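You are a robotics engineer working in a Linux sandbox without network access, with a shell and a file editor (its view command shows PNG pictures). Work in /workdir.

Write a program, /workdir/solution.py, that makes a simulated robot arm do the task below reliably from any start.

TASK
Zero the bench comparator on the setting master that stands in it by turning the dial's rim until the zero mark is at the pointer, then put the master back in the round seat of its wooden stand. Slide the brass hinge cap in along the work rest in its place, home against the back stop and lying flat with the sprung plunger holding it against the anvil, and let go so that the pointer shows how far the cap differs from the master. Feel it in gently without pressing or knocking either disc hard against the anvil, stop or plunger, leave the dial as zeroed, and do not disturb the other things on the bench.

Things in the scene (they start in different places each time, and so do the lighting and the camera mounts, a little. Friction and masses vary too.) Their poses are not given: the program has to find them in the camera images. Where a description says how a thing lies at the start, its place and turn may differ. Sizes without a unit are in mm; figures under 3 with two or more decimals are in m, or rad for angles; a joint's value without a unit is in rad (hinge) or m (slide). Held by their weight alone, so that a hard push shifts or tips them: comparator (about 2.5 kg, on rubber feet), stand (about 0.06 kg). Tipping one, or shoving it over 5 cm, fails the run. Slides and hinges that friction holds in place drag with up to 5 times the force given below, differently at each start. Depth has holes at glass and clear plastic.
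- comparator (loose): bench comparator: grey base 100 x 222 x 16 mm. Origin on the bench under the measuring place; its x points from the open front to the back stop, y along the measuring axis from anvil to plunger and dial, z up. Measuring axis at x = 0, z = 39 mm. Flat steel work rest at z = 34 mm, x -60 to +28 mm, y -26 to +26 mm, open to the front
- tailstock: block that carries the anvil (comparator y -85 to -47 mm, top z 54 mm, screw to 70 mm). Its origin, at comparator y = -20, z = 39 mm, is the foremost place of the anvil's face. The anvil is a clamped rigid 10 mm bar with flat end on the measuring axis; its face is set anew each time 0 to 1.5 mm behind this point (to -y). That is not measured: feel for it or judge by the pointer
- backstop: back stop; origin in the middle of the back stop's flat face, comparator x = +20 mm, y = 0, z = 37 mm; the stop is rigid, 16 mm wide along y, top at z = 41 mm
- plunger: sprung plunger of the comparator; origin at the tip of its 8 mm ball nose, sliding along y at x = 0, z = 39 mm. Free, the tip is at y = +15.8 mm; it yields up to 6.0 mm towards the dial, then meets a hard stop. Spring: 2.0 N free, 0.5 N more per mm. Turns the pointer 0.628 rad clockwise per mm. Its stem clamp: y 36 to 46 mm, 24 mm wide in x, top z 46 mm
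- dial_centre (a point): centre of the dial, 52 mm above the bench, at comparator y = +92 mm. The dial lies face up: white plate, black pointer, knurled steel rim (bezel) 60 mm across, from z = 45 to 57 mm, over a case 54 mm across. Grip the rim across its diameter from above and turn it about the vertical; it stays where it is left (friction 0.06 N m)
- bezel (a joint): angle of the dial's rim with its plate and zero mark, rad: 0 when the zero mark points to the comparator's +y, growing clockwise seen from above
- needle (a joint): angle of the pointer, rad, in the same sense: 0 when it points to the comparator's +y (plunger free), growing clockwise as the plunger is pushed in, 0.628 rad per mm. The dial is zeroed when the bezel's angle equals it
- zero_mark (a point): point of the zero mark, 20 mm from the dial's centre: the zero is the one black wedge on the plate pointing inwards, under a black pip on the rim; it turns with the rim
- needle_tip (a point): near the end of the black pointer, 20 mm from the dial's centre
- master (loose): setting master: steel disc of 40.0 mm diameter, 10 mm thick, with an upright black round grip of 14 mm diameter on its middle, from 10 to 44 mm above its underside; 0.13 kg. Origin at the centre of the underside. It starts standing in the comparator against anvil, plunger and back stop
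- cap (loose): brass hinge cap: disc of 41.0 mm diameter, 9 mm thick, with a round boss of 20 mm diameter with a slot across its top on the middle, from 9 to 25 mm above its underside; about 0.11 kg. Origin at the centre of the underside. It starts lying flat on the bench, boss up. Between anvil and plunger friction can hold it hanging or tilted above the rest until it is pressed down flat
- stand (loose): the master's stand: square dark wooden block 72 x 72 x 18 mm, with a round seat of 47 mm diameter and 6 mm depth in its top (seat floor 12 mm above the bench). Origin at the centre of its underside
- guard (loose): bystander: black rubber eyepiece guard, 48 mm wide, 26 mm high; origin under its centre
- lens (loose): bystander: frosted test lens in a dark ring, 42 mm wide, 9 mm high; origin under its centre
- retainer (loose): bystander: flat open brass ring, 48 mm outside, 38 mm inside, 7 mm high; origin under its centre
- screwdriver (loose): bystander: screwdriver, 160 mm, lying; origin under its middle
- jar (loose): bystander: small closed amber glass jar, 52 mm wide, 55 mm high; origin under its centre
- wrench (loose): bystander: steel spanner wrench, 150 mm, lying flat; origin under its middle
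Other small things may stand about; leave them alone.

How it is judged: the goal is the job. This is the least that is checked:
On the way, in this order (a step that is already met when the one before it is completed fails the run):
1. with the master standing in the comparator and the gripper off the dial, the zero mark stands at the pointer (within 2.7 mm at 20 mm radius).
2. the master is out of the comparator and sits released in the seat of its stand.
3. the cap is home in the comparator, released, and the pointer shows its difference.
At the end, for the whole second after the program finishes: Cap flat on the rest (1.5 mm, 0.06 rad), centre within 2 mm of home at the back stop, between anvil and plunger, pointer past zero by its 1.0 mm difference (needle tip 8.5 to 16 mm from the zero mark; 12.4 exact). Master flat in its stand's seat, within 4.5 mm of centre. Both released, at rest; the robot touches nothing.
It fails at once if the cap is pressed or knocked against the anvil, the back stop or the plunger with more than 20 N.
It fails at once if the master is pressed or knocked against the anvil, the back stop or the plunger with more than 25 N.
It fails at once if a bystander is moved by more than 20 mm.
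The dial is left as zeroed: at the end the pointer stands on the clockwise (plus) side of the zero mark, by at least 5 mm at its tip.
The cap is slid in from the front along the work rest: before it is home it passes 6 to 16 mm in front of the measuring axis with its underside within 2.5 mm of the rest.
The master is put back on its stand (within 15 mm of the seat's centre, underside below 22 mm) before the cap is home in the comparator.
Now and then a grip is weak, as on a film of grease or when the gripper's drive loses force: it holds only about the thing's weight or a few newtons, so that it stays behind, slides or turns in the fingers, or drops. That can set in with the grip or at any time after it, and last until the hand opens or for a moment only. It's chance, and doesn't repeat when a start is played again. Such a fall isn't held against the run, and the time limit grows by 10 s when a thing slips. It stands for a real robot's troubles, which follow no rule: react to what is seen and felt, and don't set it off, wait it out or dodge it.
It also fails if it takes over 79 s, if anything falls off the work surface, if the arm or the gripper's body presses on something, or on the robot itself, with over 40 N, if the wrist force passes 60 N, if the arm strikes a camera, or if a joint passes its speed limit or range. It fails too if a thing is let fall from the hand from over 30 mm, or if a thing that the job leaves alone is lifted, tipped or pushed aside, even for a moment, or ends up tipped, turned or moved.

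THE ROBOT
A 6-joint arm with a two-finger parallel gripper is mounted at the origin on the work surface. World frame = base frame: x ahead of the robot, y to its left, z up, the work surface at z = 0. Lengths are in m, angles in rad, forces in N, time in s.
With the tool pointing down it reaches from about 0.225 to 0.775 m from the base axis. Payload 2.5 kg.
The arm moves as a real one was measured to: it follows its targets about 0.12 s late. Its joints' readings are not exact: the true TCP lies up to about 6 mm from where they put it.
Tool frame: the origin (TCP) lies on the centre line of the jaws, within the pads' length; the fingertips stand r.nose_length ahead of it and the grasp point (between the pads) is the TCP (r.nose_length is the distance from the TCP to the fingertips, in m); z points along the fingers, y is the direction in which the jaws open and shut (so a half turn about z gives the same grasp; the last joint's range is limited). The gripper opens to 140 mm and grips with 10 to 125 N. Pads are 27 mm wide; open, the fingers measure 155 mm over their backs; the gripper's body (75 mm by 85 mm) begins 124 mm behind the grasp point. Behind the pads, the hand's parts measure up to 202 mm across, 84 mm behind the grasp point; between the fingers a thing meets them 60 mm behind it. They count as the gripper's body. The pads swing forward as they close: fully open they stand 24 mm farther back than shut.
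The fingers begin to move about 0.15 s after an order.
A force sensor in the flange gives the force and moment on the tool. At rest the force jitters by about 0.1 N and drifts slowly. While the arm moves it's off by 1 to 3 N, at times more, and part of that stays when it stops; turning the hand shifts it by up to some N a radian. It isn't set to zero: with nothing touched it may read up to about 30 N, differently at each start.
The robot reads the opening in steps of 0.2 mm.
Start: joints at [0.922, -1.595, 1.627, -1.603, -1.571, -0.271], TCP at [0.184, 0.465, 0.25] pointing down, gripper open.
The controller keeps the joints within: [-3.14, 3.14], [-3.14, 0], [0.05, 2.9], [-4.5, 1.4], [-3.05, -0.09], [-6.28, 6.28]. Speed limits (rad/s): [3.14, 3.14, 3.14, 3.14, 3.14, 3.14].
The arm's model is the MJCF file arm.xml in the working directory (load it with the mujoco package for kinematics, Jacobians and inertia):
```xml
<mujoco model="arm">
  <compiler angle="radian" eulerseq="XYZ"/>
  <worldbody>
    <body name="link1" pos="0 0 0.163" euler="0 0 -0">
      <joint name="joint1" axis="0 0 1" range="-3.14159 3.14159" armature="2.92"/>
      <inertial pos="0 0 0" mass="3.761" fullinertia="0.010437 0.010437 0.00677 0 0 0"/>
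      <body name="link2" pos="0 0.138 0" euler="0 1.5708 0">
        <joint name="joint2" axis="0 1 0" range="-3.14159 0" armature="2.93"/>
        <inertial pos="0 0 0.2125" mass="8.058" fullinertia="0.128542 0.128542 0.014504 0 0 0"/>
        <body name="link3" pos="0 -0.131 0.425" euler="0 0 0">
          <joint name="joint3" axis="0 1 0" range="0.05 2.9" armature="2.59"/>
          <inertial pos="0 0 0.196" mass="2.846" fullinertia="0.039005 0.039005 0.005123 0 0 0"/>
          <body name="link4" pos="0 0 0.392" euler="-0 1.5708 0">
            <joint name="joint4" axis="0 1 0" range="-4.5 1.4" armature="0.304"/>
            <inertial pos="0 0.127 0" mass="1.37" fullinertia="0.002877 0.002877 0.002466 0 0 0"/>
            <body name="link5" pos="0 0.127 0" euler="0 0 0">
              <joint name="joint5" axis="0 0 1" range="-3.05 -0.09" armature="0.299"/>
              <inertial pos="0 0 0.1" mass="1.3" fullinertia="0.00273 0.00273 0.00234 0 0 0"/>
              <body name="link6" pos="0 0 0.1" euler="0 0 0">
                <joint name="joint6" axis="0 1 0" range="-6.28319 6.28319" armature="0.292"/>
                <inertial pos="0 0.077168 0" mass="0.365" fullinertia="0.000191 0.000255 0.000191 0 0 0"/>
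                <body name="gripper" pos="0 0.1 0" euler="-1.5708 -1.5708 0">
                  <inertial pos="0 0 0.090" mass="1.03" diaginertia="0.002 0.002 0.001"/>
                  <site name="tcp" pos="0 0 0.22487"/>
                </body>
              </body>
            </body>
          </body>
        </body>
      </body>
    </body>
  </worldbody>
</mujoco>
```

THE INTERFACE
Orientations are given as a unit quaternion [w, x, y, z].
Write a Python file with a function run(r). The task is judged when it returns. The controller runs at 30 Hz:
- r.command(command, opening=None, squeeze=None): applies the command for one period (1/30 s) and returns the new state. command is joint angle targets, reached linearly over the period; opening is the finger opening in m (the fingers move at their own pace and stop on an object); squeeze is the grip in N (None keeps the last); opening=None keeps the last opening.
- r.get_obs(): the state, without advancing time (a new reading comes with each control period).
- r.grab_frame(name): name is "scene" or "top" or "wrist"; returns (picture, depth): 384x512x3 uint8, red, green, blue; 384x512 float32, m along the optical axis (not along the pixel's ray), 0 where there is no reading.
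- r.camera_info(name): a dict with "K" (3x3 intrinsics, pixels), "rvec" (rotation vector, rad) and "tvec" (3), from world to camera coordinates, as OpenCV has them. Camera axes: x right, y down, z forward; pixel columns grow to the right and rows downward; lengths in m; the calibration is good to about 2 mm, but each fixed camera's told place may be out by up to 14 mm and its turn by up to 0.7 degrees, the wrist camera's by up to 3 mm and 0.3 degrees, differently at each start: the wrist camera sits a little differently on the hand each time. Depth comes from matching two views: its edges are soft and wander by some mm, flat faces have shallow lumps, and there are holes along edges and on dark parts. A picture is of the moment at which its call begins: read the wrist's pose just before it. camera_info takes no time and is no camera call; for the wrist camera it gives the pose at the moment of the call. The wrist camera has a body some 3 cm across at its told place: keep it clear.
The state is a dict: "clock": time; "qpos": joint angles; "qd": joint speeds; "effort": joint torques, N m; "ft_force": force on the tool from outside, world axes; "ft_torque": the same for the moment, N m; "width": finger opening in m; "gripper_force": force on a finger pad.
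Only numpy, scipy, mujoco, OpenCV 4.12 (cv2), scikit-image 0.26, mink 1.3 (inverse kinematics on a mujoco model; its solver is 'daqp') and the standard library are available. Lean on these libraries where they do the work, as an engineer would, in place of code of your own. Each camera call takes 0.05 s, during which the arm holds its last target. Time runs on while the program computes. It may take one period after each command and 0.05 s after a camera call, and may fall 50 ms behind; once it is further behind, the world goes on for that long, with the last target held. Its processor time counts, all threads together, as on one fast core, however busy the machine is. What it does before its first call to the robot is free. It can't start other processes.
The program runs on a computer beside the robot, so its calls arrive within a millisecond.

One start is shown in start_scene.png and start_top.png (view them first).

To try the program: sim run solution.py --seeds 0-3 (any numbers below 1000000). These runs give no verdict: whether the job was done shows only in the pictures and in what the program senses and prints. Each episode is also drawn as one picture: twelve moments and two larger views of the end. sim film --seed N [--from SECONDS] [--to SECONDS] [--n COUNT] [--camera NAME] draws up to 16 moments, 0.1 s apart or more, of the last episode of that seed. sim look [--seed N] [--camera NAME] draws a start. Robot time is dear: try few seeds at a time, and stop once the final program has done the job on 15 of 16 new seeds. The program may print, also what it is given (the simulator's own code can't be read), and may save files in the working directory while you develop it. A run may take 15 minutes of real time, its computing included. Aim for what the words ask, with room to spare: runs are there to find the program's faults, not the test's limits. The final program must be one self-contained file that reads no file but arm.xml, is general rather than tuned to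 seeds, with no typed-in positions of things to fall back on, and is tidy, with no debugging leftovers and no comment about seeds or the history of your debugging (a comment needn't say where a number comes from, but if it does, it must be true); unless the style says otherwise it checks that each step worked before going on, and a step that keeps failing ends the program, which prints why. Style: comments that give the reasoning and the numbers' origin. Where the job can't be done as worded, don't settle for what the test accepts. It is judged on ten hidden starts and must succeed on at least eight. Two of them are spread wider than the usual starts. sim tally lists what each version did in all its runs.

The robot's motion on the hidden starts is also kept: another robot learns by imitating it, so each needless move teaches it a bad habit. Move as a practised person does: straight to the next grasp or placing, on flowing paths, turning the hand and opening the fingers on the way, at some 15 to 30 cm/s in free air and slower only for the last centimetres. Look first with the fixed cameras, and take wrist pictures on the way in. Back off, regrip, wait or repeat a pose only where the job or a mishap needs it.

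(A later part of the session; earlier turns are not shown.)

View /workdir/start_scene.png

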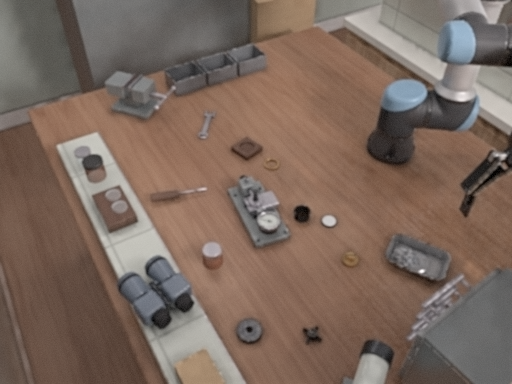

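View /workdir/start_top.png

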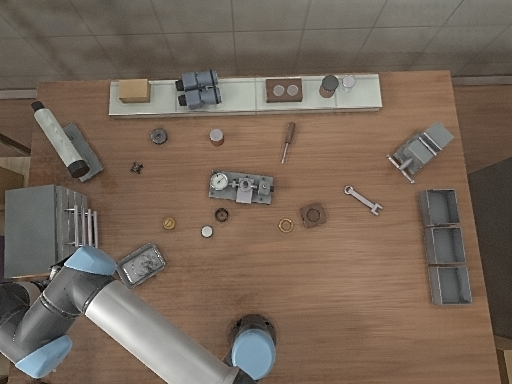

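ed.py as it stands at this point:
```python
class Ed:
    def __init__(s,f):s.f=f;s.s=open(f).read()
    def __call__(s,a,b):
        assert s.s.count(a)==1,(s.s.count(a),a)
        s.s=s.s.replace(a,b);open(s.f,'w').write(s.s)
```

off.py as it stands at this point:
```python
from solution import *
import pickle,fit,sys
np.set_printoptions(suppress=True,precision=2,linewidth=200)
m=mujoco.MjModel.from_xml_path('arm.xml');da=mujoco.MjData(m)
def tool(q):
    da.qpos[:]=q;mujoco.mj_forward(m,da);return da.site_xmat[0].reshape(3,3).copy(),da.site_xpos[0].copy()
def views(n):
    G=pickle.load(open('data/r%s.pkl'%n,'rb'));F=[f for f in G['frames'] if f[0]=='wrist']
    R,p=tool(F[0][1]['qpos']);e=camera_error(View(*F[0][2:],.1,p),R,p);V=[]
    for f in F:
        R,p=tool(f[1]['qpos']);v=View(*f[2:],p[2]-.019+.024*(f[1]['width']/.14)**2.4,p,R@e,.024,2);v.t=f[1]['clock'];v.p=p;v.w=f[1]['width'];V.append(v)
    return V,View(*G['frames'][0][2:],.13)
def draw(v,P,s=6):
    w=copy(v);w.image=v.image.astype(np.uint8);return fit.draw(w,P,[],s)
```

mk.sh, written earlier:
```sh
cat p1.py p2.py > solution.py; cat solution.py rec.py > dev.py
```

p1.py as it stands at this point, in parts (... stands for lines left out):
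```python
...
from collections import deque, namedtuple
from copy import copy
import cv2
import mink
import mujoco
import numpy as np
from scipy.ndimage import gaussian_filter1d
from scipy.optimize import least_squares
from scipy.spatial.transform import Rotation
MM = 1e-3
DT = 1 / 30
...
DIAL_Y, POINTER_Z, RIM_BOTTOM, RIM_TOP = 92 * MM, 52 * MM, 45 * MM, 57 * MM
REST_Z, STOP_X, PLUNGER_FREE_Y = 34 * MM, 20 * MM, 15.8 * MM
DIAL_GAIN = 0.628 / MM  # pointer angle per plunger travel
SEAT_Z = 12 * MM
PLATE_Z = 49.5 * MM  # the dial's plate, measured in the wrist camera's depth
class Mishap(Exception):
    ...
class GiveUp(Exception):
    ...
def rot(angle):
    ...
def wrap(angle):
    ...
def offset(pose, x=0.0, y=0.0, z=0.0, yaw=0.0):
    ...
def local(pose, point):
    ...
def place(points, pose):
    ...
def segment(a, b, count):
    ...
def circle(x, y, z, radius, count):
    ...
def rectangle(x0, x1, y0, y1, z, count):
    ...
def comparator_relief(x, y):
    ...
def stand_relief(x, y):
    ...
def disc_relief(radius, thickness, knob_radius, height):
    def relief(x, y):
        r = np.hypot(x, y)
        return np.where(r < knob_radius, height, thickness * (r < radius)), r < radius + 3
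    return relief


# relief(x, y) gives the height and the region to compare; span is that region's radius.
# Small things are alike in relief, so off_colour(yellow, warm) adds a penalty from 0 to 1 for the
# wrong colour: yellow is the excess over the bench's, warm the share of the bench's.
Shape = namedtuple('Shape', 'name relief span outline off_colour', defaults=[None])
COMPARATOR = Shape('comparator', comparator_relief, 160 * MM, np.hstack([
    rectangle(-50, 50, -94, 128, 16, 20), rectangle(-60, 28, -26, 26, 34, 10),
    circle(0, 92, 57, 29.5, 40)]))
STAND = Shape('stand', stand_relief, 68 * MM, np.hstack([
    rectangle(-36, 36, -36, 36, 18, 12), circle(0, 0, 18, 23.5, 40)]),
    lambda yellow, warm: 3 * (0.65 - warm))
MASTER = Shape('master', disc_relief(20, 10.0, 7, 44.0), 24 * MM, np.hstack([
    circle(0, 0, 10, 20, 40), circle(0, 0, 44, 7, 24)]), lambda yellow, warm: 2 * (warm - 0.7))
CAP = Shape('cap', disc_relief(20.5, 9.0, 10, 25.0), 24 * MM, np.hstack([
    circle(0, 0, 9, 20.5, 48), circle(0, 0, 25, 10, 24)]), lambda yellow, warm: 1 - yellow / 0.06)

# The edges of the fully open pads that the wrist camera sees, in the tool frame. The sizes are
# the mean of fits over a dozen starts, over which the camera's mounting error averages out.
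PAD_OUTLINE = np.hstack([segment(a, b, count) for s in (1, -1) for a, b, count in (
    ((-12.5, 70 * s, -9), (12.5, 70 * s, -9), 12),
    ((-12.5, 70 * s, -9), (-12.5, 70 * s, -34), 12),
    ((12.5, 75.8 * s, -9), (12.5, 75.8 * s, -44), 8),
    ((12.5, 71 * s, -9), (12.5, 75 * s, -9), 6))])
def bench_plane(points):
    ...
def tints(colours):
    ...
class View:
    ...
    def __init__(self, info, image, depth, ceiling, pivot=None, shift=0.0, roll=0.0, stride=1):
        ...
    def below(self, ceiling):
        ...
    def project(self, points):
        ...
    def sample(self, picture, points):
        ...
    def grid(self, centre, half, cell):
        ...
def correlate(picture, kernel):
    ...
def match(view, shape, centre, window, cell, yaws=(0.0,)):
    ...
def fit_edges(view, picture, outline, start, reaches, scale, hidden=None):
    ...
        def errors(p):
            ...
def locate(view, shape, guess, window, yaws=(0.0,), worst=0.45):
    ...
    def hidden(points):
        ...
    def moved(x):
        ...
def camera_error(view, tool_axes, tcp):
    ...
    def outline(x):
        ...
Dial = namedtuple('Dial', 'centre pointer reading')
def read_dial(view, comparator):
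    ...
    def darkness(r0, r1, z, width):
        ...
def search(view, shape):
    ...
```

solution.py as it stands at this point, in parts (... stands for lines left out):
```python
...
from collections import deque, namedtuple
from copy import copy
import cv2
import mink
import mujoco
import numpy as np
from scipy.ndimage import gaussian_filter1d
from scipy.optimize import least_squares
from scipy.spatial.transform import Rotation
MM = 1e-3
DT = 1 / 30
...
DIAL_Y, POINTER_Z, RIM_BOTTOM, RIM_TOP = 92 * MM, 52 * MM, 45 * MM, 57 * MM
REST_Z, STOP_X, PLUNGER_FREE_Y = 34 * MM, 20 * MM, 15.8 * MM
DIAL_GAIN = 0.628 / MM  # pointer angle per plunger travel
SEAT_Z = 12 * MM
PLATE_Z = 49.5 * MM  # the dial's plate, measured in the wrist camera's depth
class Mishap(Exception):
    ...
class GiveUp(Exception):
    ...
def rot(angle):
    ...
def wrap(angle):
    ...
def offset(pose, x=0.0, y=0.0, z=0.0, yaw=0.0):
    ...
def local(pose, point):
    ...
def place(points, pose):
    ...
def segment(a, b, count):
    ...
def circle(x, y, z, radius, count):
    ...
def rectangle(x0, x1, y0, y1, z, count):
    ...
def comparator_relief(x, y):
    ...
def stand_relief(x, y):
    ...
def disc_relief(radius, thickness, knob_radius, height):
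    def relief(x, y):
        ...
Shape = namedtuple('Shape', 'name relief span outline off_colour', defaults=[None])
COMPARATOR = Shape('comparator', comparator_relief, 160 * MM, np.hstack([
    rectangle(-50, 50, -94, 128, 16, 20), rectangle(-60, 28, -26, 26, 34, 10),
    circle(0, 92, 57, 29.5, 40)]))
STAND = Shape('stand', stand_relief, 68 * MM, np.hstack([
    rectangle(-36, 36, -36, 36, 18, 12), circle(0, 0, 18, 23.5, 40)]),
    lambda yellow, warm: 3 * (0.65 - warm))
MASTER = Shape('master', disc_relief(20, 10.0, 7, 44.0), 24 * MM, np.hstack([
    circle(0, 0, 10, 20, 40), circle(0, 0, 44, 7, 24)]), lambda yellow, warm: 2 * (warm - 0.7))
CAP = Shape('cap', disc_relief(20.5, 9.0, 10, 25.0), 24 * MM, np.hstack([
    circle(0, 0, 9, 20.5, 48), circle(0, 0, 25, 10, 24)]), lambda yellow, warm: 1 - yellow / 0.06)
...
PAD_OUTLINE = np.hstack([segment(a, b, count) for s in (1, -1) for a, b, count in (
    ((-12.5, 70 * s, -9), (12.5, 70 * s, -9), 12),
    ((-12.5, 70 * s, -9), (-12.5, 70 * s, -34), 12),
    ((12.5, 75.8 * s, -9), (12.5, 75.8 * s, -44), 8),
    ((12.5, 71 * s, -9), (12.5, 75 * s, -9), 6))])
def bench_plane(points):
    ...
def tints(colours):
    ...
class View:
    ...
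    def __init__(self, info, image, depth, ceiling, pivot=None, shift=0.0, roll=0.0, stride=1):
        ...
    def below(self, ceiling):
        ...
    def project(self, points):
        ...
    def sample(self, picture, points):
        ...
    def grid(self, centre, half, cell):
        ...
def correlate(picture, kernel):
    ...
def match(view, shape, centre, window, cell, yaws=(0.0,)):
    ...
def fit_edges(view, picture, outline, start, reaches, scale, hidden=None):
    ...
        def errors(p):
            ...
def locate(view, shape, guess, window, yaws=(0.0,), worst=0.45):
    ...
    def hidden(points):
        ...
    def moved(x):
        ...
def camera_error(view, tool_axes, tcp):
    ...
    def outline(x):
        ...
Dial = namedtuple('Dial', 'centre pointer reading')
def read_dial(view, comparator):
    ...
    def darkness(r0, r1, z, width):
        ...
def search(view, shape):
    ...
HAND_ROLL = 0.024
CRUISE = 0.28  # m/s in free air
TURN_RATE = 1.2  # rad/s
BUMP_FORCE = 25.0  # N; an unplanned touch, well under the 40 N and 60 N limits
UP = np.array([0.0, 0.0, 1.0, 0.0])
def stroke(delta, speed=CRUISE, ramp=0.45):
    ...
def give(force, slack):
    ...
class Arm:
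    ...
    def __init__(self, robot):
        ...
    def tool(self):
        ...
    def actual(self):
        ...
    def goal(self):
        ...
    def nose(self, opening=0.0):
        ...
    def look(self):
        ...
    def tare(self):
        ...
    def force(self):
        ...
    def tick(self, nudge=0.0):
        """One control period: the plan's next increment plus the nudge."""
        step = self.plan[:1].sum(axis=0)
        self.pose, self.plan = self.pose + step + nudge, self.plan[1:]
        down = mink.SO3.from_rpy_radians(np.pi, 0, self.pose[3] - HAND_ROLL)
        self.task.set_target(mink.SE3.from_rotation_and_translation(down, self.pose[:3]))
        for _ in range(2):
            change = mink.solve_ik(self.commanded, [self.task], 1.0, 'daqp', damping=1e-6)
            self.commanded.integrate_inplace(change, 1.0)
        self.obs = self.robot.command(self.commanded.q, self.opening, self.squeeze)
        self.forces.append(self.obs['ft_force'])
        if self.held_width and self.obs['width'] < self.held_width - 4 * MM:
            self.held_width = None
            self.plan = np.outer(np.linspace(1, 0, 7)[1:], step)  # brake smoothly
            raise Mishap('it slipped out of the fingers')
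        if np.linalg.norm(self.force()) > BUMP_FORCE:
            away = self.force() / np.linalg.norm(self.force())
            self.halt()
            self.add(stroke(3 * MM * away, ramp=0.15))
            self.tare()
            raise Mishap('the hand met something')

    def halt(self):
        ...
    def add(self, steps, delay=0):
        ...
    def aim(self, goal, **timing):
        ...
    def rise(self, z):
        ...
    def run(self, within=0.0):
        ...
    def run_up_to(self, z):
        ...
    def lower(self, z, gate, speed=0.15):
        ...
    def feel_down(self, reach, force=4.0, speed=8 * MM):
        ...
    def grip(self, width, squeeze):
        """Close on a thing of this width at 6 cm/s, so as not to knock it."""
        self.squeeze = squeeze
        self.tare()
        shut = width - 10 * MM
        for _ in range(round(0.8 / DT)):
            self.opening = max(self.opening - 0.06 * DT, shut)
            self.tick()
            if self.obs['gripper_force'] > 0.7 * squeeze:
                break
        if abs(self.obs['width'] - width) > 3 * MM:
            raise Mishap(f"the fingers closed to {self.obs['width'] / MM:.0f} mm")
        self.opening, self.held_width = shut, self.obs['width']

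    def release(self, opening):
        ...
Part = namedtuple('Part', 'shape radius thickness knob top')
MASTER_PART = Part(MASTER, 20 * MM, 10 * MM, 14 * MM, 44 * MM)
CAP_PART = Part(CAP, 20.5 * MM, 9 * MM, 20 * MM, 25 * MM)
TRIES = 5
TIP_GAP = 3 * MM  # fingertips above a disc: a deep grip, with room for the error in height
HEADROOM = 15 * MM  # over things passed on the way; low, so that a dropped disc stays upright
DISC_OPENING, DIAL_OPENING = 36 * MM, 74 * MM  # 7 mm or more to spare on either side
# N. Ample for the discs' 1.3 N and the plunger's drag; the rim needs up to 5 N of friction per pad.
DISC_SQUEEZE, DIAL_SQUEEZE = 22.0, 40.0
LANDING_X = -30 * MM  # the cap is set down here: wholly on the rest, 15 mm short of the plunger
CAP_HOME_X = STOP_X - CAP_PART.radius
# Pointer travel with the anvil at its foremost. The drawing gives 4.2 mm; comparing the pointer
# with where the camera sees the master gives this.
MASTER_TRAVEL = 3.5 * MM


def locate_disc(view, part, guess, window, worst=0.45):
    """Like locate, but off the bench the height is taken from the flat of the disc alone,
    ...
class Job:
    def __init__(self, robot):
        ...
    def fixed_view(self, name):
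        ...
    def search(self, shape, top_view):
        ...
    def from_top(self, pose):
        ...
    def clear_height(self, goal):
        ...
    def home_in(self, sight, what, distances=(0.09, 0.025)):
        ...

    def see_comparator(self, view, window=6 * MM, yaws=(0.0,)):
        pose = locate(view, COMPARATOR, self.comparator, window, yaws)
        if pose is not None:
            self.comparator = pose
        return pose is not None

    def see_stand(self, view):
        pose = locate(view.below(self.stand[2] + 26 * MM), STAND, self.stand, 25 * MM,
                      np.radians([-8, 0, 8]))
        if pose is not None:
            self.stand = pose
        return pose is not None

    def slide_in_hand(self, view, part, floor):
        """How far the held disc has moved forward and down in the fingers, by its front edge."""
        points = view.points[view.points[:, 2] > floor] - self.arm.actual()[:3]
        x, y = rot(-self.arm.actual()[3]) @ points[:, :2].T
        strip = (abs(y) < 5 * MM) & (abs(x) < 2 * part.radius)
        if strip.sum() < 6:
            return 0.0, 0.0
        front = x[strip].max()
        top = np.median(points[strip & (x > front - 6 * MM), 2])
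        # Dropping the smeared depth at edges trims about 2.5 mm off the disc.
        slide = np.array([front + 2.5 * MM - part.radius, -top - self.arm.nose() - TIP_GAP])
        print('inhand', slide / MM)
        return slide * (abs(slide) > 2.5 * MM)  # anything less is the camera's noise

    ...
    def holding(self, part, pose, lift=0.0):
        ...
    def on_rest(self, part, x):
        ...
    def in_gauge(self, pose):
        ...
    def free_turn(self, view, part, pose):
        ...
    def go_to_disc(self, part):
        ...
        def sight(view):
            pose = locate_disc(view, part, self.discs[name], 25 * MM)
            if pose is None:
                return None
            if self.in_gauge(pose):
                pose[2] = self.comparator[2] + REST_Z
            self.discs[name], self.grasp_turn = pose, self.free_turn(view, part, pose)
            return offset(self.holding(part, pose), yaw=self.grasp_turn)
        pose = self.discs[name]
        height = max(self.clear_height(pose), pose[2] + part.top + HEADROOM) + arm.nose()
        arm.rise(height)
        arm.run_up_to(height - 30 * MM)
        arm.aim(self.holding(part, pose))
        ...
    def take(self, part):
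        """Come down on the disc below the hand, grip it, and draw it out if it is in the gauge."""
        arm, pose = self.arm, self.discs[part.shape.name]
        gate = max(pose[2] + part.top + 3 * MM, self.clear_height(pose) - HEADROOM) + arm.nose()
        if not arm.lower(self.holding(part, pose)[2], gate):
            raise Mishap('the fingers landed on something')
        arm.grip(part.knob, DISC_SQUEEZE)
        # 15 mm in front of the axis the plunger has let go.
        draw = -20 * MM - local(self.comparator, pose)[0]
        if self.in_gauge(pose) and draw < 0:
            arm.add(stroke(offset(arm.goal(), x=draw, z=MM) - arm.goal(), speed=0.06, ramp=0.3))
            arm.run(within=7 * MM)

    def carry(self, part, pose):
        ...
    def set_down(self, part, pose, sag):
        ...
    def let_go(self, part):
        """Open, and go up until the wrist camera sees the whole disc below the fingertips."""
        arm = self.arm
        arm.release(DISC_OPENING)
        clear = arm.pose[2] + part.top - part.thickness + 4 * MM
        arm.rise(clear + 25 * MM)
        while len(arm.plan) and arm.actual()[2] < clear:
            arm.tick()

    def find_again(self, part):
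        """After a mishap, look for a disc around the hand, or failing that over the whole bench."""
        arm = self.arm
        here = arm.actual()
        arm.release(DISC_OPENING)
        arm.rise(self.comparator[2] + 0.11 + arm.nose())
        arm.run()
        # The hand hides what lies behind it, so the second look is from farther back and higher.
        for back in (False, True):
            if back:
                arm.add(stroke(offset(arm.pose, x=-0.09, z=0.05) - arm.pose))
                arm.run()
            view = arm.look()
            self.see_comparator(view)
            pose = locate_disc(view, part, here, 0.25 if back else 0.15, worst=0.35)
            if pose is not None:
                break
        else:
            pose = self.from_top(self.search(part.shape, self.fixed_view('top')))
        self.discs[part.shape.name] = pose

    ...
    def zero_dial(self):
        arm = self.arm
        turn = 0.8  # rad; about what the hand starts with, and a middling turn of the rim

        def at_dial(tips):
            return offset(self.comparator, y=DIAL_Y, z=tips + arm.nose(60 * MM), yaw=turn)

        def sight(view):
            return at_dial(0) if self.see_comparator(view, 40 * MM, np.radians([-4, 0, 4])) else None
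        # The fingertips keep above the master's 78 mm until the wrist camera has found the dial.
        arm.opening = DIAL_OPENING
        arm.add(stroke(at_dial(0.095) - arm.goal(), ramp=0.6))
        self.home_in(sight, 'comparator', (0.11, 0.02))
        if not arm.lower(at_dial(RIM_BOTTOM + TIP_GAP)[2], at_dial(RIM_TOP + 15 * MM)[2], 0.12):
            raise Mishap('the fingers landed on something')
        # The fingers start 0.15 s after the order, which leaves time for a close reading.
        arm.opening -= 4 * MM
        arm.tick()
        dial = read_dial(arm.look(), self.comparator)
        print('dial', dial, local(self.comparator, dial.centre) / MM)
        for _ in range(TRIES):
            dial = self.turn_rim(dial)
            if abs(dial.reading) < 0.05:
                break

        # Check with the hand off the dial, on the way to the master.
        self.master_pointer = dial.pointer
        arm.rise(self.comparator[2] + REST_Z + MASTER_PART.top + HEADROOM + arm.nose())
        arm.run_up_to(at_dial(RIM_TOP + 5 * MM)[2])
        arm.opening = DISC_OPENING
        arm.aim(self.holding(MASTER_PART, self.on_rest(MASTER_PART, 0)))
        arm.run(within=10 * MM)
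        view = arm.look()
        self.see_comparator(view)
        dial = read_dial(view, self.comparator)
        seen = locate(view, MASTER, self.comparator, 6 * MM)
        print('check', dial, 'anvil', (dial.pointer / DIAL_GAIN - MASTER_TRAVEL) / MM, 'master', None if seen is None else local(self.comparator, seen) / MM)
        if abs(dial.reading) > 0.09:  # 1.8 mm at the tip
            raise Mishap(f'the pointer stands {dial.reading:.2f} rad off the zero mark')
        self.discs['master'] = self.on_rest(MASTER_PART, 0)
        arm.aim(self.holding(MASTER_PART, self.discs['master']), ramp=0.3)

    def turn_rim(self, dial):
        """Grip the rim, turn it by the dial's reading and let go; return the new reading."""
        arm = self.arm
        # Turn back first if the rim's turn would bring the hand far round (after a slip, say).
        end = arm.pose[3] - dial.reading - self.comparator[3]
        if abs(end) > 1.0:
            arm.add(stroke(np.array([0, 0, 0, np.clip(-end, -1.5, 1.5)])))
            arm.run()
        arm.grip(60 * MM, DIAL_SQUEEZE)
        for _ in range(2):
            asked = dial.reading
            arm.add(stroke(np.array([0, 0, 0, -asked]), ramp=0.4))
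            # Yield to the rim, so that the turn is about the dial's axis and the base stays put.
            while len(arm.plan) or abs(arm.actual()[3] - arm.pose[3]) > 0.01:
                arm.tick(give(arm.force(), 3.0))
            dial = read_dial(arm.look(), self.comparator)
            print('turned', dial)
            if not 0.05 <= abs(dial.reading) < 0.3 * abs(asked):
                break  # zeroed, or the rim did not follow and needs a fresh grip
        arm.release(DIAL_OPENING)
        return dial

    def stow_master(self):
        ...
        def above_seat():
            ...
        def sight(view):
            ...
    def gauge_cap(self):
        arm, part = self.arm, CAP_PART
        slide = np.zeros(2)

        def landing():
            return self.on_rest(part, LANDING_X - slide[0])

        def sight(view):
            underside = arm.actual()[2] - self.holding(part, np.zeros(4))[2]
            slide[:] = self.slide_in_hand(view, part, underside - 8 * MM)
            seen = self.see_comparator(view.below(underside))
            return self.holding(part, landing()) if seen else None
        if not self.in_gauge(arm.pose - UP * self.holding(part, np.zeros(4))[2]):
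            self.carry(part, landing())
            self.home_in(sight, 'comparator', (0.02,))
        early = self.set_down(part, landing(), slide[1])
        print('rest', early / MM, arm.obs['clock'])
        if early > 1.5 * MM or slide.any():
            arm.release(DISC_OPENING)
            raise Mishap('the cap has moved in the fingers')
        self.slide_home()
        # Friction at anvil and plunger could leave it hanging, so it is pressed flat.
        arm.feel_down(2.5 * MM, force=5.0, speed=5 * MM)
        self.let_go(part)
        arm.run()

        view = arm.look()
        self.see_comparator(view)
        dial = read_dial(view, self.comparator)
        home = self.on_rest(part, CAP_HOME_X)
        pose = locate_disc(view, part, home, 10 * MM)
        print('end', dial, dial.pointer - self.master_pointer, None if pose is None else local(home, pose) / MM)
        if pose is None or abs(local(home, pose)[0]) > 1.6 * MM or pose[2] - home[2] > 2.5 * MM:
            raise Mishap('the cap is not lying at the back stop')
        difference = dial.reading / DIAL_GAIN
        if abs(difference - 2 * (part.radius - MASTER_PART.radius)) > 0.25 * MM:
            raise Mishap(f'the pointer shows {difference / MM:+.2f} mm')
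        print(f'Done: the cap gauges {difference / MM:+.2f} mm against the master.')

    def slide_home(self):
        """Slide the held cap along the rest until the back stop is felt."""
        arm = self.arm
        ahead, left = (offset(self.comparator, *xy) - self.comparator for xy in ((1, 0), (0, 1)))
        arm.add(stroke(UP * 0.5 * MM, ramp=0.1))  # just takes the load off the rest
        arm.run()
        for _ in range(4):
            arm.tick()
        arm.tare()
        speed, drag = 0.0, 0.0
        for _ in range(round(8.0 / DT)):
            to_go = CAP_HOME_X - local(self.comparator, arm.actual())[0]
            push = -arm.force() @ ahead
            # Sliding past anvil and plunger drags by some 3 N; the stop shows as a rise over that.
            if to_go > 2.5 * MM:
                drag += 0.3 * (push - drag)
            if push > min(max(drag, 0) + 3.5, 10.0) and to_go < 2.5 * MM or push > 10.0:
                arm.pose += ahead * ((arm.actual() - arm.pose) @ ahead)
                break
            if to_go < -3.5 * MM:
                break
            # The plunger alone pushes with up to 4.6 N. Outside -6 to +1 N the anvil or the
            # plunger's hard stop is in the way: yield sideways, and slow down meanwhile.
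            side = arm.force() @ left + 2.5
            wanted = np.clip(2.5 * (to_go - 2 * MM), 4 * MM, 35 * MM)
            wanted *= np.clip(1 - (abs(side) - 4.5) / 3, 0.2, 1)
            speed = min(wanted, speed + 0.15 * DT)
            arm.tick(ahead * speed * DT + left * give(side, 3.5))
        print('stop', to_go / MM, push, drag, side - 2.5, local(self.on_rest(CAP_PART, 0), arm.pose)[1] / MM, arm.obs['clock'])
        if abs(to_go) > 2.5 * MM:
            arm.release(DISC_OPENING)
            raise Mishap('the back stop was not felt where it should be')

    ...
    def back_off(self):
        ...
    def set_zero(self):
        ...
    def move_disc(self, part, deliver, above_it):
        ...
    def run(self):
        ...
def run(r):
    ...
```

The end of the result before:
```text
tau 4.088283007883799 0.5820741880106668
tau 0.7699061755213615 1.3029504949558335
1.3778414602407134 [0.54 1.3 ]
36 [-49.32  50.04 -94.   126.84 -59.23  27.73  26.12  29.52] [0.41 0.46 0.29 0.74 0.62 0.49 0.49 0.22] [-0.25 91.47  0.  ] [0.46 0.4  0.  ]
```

```bash
cd /workdir; python - <<'E'
from ed import Ed
r=Ed('p1.py')
r("rectangle(-50, 50, -94, 128, 16, 20), rectangle(-60, 28, -26, 26, 34, 10),","rectangle(-49.3, 50, -94, 126.8, 16, 20), rectangle(-59.2, 27.7, -26, 26, 34, 10),")
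E
sh mk.sh; cat > t.py <<'E'
from off import *
import glob,solution
ims=[]
for fn in sorted(glob.glob('data/r*.pkl')):
    n=fn[6:-4];V,T=views(n);G=pickle.load(open(fn,'rb'));L=np.array(G['ticks']);F=[f for f in G['frames'] if f[0]=='wrist'];C=search(T,COMPARATOR)
    C=locate(V[2],COMPARATOR,C,.04,np.radians([-4,0,4]))
    held=np.nonzero(L[:,16]>10)[0];H=L[held[-1],5:9];D=L[np.nonzero(L[:,16]>30)[0][-1]];Fd=rot(-C[3])@D[9:11]
    Ce=locate(V[-1],COMPARATOR,C,.006);K=locate(V[-1],CAP,Ce,.01)
    S=[locate(v,COMPARATOR,C,.006) for v in V[3:5]]
    print(n,'hand at home in Cend',local(Ce,H)[:2]/MM,'in Cdial',[local(s,H)[:2]/MM for s in S],'cap-hand',local(H,K)[:2]/MM,'dialhand',local(S[1],D[5:9])[:2]/MM,Fd,'yaw',(np.array([s[3] for s in S])-Ce[3])/MM)
    ims.append(draw(V[-1],np.hstack([place(CAP.outline,K),place(rectangle(-20,27.7,-26,26,34,10),Ce)])))
cv2.imwrite('a.png',fit.tile(ims,4))
E
python t.py
```

View /workdir/a.png

```text
168789 hand at home in Cend [-0.47  1.07] in Cdial [array([-0.58,  1.07]), array([-0.78,  1.06])] cap-hand [ 0.09 -0.41] dialhand [-0.17 92.71] [-3.11  3.86] yaw [0.88 2.65]
172977 hand at home in Cend [-0.51  0.81] in Cdial [array([-0.59,  0.84]), array([-0.13,  0.99])] cap-hand [-0.42 -0.13] dialhand [ 0.7  91.77] [ 1.86 -3.89] yaw [ 7.36 -0.46]
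173052 hand at home in Cend [-0.66 -0.08] in Cdial [array([-0.42,  3.06]), array([-0.64,  0.33])] cap-hand [ 0.17 -0.01] dialhand [ 0.42 92.25] [-2.56  1.03] yaw [-3.64 -0.58]
174498 hand at home in Cend [-0.67  0.55] in Cdial [array([-0.56,  1.13]), array([-0.9 ,  1.23])] cap-hand [ 1.36 -0.54] dialhand [ 0.37 92.06] [-0.61 -0.29] yaw [0.89 0.6 ]
174516 hand at home in Cend [1.07 0.89] in Cdial [array([-0.06,  0.96]), array([1.  , 1.13])] cap-hand [-0.4 -0.3] dialhand [ 0.36 92.2 ] [ 0.93 -0.57] yaw [16.19  5.87]
174593 hand at home in Cend [-0.27  0.22] in Cdial [array([-0.87,  0.03]), array([-0.48,  0.02])] cap-hand [-0.86 -0.79] dialhand [ 0.53 91.58] [ 0.51 -2.69] yaw [ 3.6  -0.86]
174635 hand at home in Cend [1.08 0.65] in Cdial [array([ 0.7 , -0.12]), array([0.69, 0.45])] cap-hand [-0.12 -0.29] dialhand [ 0.27 91.45] [ 0.95 -3.72] yaw [8.92 0.76]
175247 hand at home in Cend [-0.19 -0.15] in Cdial [array([0.17, 0.96]), array([-0.48,  0.93])] cap-hand [ 0.12 -0.31] dialhand [ 0.23 92.17] [-1.22  2.08] yaw [-3.62  0.54]
175296 hand at home in Cend [-0.36  1.2 ] in Cdial [array([-0.15,  3.79]), array([-0.19,  0.95])] cap-hand [-0.29 -0.9 ] dialhand [ 0.54 92.02] [-0.83  2.44] yaw [4.17 4.82]
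175333 hand at home in Cend [0.9  1.24] in Cdial [array([1.16, 4.42]), array([0.98, 1.21])] cap-hand [-1.72 -1.63] dialhand [ 0.07 91.87] [-1.97  3.14] yaw [2.47 0.86]
175591 hand at home in Cend [-0.51  0.21] in Cdial [array([-0.47,  0.47]), array([-0.65,  0.58])] cap-hand [0.2  0.28] dialhand [ 0.55 92.72] [ 0.53 -0.04] yaw [1.85 0.66]
```

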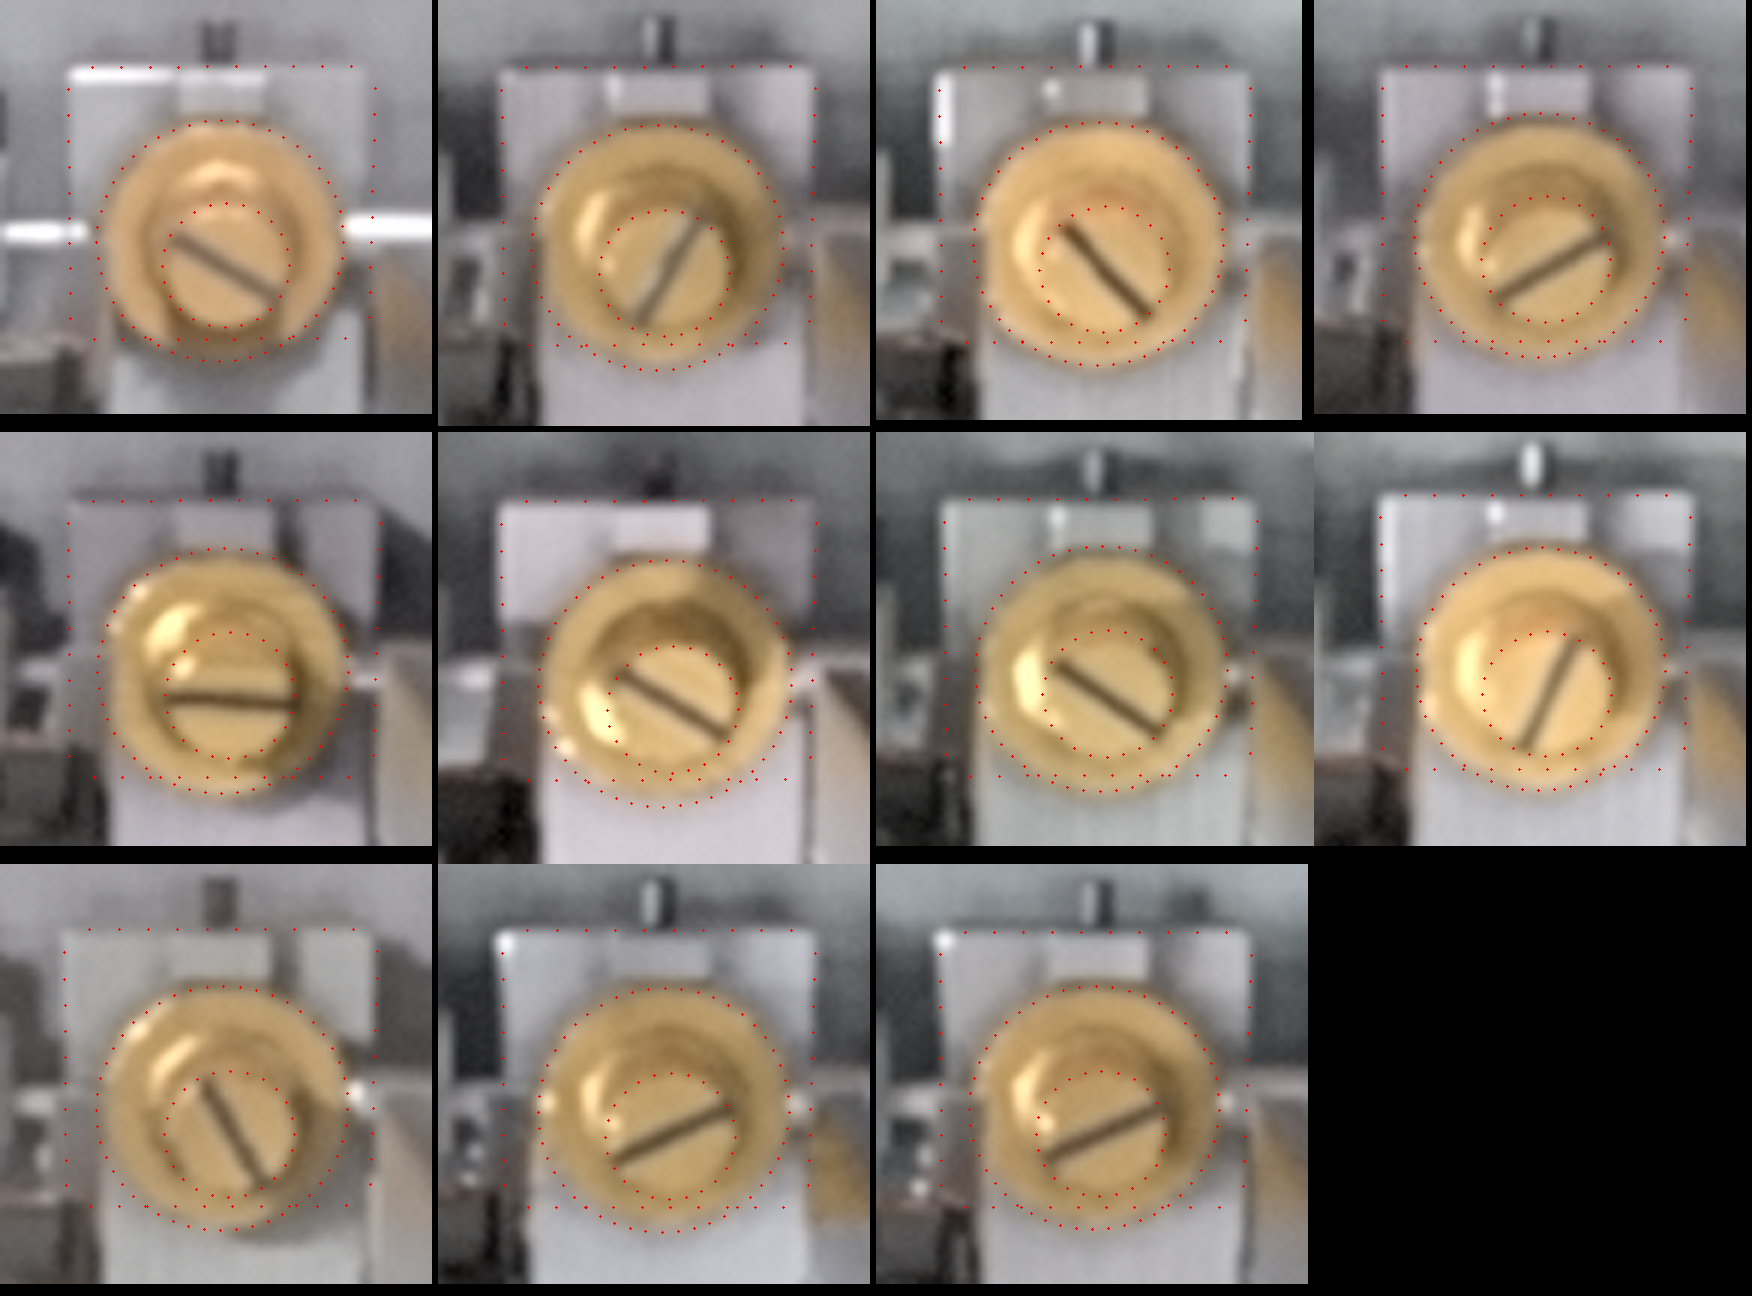

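```bash
cd /workdir; python - <<'E'
from ed import Ed
r=Ed('p1.py')
r("xy = corner + cell * np.array([i + n, j + n])","xy = corner + cell * (n + np.array([vertex(misfit[:, j], i), vertex(misfit[i], j)]))")
r('''def match(''','''def vertex(values, i):
    """The place of a minimum at index i, refined by a parabola through its neighbours."""
    around = values[max(i - 1, 0):i + 2]
    if len(around) < 3 or not np.isfinite(around).all():
        return i
    left, middle, right = around
    return i + 0.5 * (left - right) / (left + right - 2 * middle + 1e-9)


def match(''')
r("f_scale=0.4","f_scale=reach / 4")
E
sh mk.sh; cat > t.py <<'E'
from off import *
import glob,solution
E=[];Y=[]
for fn in sorted(glob.glob('data/r*.pkl')):
    n=fn[6:-4];V,T=views(n);G=pickle.load(open(fn,'rb'));L=np.array(G['ticks']);F=[f for f in G['frames'] if f[0]=='wrist'];C=search(T,COMPARATOR)
    C=locate(V[2],COMPARATOR,C,.04,np.radians([-4,0,4]))
    held=np.nonzero(L[:,16]>10)[0];H=L[held[-1],5:9]
    Ce=locate(V[-1],COMPARATOR,C,.006)
    print(n,np.array([local(Ce,p)[:2]/MM if p is not None else [9,9] for p in[locate(v,COMPARATOR,C,.006) for v in V[1:6]+V[-2:-1]]]).round(1).tolist())
    if n=='175333':continue
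    k=np.nonzero((L[:,16]>10)&(abs(L[:,15]-.02)<.002))[0][0];Gp=L[k,5:9];truth=offset(Gp,x=-(local(Ce,H)[0]+.0005))
    vb=[v for v in V if v.t<L[k,0]][-2:]
    row=[]
    for v,g in[(vb[0],truth),(vb[1],truth),(V[-1],offset(Ce,x=-.0005))]:
        o=[local(g,match(v,CAP,g+[.0013,.0007,0,0],.02,.002)[0])[0]]
        for O in(CAP.outline,circle(0,0,9,20.5,48),circle(0,0,6,20.5,48)):o.append(local(g,locate(v,CAP._replace(outline=O),g+[.0013,.0007,0,0],.02))[0])
        row.append(o)
    E.append(row)
E=np.array(E)/MM;print(E.mean(0),E.std(0),abs(E).max(0),sep='\n')
E
python t.py
```

```text
168789 [[0.6, 0.3], [0.5, -0.2], [0.1, 0.0], [0.3, 0.1], [-0.7, -0.3], [-0.2, 0.4]]
172977 [[9.0, 9.0], [0.2, -0.2], [0.1, 0.0], [-0.3, -0.1], [-0.2, 0.0], [-0.4, 0.2]]
173052 [[0.1, -0.7], [0.2, -0.3], [-0.2, 0.1], [-0.0, -0.5], [-0.5, -1.0], [-0.2, -0.6]]
174498 [[0.0, -0.2], [0.1, -0.2], [-0.1, -0.4], [0.2, -0.6], [-0.3, -0.2], [-0.4, 0.6]]
174516 [[0.3, -0.2], [0.3, 1.0], [1.0, -0.1], [0.1, -0.2], [0.2, -0.2], [-0.0, -0.0]]
174593 [[-0.2, 0.2], [0.3, 0.3], [0.5, 0.2], [0.1, 0.2], [-0.0, -0.1], [-0.5, 0.5]]
174635 [[-0.4, 0.9], [0.3, 1.3], [0.4, 0.7], [0.4, 0.1], [0.2, 0.1], [-0.4, 0.4]]
175247 [[0.4, -0.8], [0.7, -0.9], [-0.0, -1.1], [0.3, -1.1], [0.2, -0.3], [0.2, -0.3]]
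175296 [[9.0, 9.0], [0.4, -0.1], [0.0, 0.5], [-0.1, 0.3], [0.1, -1.0], [0.5, 1.4]]
Traceback (most recent call last):
  File "/workdir/t.py", line 16, in <module>
    for O in(CAP.outline,circle(0,0,9,20.5,48),circle(0,0,6,20.5,48)):o.append(local(g,locate(v,CAP._replace(outline=O),g+[.0013,.0007,0,0],.02))[0])
                                                                               ~~~~~^^^^^^^^^^^^^^^^^^^^^^^^^^^^^^^^^^^^^^^^^^^^^^^^^^^^^^^^^^^^^
  File "/workdir/solution.py", line 55, in local
    return np.r_[rot(-pose[3]) @ (point[:2] - pose[:2]), point[2] - pose[2]]
                                  ~~~~~^^^^
TypeError: 'NoneType' object is not subscriptable
```

```bash
cd /workdir; python - <<'E'
from ed import Ed
r=Ed('t.py')
r("        o=[local","        if locate(v,CAP,g,.02) is None:print('none',match(v,CAP,g,.02,.002)[1],v.t,local(g,v.p));row.append([np.nan]*4);continue\n        o=[local")
r("E.mean(0),E.std(0),abs(E).max(0)","np.nanmean(E,0),np.nanstd(E,0),np.nanmax(abs(E),0)")
E
python t.py | tail -16
```

```text
174593 [[-0.2, 0.2], [0.3, 0.3], [0.5, 0.2], [0.1, 0.2], [-0.0, -0.1], [-0.5, 0.5]]
174635 [[-0.4, 0.9], [0.3, 1.3], [0.4, 0.7], [0.4, 0.1], [0.2, 0.1], [-0.4, 0.4]]
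175247 [[0.4, -0.8], [0.7, -0.9], [-0.0, -1.1], [0.3, -1.1], [0.2, -0.3], [0.2, -0.3]]
175296 [[9.0, 9.0], [0.4, -0.1], [0.0, 0.5], [-0.1, 0.3], [0.1, -1.0], [0.5, 1.4]]
none 0.6317085 13.2083 [0.05 0.1  0.08]
175333 [[-0.2, -0.5], [0.2, -0.5], [-0.5, 0.0], [-0.1, 0.0], [0.1, -0.9], [0.2, 0.2]]
175591 [[1.2, -0.4], [1.7, -0.3], [0.0, -0.3], [0.2, -0.3], [0.5, -1.6], [0.9, -1.1]]
[[ 0.51  0.33  0.32 -0.32]
 [ 0.49  0.35  0.19 -0.33]
 [ 0.13  0.41  0.38 -0.48]]
[[0.5  0.45 0.44 0.45]
 [0.56 0.63 0.55 0.56]
 [0.45 0.63 0.63 0.54]]
[[1.31 1.19 1.18 0.96]
 [1.91 1.62 1.64 1.12]
 [0.8  1.47 1.44 1.51]]
```

```bash
cd /workdir; python - <<'E'
from ed import Ed
r=Ed('p1.py')
r('''CAP = Shape('cap', disc_relief(20.5, 9.0, 10, 25.0), 24 * MM, np.hstack([
    circle(0, 0, 9, 20.5, 48), circle(0, 0, 25, 10, 24)]), lambda yellow, warm: 1 - yellow / 0.06)''','''# Brass on brass shows no edge: the cap's outline is its silhouette, a little below the disc's top.
CAP = Shape('cap', disc_relief(20.5, 9.0, 10, 25.0), 24 * MM, circle(0, 0, 7, 20.5, 48),
            lambda yellow, warm: 1 - yellow / 0.06)''')
r=Ed('p2.py')
r("about 2.5 mm off","about 1.3 mm off");r("front + 2.5 * MM","front + 1.3 * MM")
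r("abs(slide) > 2.5 * MM)","abs(slide) > [3 * MM, 2 * MM])")
r("self.held_width - 4 * MM","self.held_width - 0.9 * MM")
r('''        self.opening, self.held_width = shut, self.obs['width']
''','''        # Hold with little closing travel left: if the thing slides to the pads' edge, they
        # cannot wedge it against a stop or squirt it away.
        self.opening = width - 1.5 * MM
        self.tick()
        self.held_width = self.obs['width']
        print('grip', self.held_width / MM, self.obs['gripper_force'])
''')
r('''        arm.opening -= 4 * MM
        arm.tick()
        dial = read_dial(arm.look(), self.comparator)
''','''        arm.opening -= 4 * MM
        arm.tick()
        dial = self.see_dial()
        arm.aim(at_dial(0), ramp=0.15)
''')
r('''            dial = read_dial(arm.look(), self.comparator)
''','''            dial = self.see_dial()
''')
r('''    def see_stand(''','''    def see_dial(self):
        """Read the dial. The hand must be nearly still: motion blurs the thin pointer away."""
        view = self.arm.look()
        self.see_comparator(view)
        return read_dial(view, self.comparator)

    def see_stand(''')
a=r.s.index("        # Check with the hand off");b=r.s.index("    def turn_rim")
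r(r.s[a:b],'''        # Letting go could have moved the rim, so it is read once more as the hand lifts off.
        arm.rise(self.comparator[2] + REST_Z + MASTER_PART.top + 10 * MM + arm.nose())
        arm.run_up_to(at_dial(RIM_TOP + 3 * MM)[2])
        dial = self.see_dial()
        print('check', dial, 'anvil', (dial.pointer / DIAL_GAIN - MASTER_TRAVEL) / MM)
        if abs(dial.reading) > 0.09:  # 1.8 mm at the tip
            raise Mishap(f'the pointer stands {dial.reading:.2f} rad off the zero mark')
        self.master_pointer = dial.pointer
        self.discs['master'] = self.on_rest(MASTER_PART, 0)
        arm.aim(self.holding(MASTER_PART, self.discs['master']))
        arm.run(within=60 * MM)
        arm.opening = DISC_OPENING
        arm.run(within=15 * MM)

''')
a=r.s.index("        # 15 mm in front of the axis");b=r.s.index("    def carry")
r(r.s[a:b],'''        if self.in_gauge(pose):
            # The cap must go back to where the plunger lets go, to be slid in anew. The master
            # is only eased off, by less than half a pad's width in case it stays behind.
            x = local(self.comparator, pose)[0]
            draw = min((-20 if part is CAP_PART else -10) * MM - x, 0)
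            arm.add(stroke(offset(arm.goal(), x=draw, z=MM) - arm.goal(), speed=0.06, ramp=0.3))
            arm.run(within=5 * MM)

''')
r('''        arm = self.arm
        ahead, left = (offset(self.comparator, *xy) - self.comparator for xy in ((1, 0), (0, 1)))
        arm.add(stroke(UP * 0.5 * MM, ramp=0.1))  # just takes the load off the rest
        arm.run()
        for _ in range(4):
            arm.tick()
        arm.tare()
''','''        arm = self.arm
        arm.add(stroke(UP * 0.5 * MM, ramp=0.1))  # just takes the load off the rest
        arm.run()
        # A still picture gives the best line, and meanwhile the force sensor settles.
        self.see_comparator(arm.look())
        x = local(self.comparator, arm.pose)[0]
        arm.aim(self.holding(CAP_PART, self.on_rest(CAP_PART, x)), ramp=0.15)
        arm.run()
        arm.tare()
        ahead, left = (offset(self.comparator, *xy) - self.comparator for xy in ((1, 0), (0, 1)))
''')
a=r.s.index("            if to_go > 2.5 * MM:");b=r.s.index("            # The plunger alone")
r(r.s[a:b],'''            if to_go > STOP_DOUBT:
                drag += 0.3 * (push - drag)
            stopped = push > 10.0 or (to_go <= STOP_DOUBT and push > max(drag, 2.0) + 3.5)
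            if stopped or to_go < -STOP_DOUBT - MM:
                break
''')
r("2.5 * (to_go - 2 * MM), 4 * MM","2.5 * (to_go - 1.5 * MM), 4 * MM")
r('''        if abs(to_go) > 2.5 * MM:
''','''        arm.pose += ahead * ((arm.actual() - arm.pose) @ ahead)
        if not stopped or to_go > STOP_DOUBT:
''')
r("# Pointer travel with","STOP_DOUBT = 3 * MM  # the stop was felt within 2.2 mm of where the camera put it\n# Pointer travel with")
r("abs(local(home, pose)[0]) > 1.6 * MM","abs(local(home, pose)[0]) > 2 * MM")
E
sh mk.sh; cat > go.sh <<'E'
sim run ${2:-dev.py} --seeds $1 | grep -v 'drawn\|printed' | sed 's/Dial(centre=array([^)]*), //; s/np.float64//g; s/\(\.[0-9][0-9][0-9]\)[0-9]*/\1/g; s/(forces smoothed.*limit)//'
E
sh go.sh 12
```

```text
seed 12: ran (22.89 s, 0.07 s of it while the program computed)
  peaks : {'wrist_N': 10.92, 'joint_speed': 0.37}
    dial pointer=(1.965), reading=(0.830)) [-0.535 90.968  0.   ]
    grip 56.914 39.887
    turned pointer=(1.975), reading=(0.046))
    check pointer=(1.973), reading=(0.035)) anvil -0.358
    grip 12.537 21.810
    inhand [ 0.477 -0.062]
    inhand [-0.844 -0.353]
    seat -0.276 [ 0.284 -0.753 -0.163]
    grip 17.910 21.951
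    inhand [0.266 0.241]
    rest 0.369 18.091
    stop -0.673 5.765 2.163 -0.546 -5.597e-14 20.475
    end pointer=(2.561), reading=(0.633)) 0.588 [-0.336  0.071  0.299]
    Done: the cap gauges +1.01 mm against the master.
    data/r178706.pkl
1 run
```

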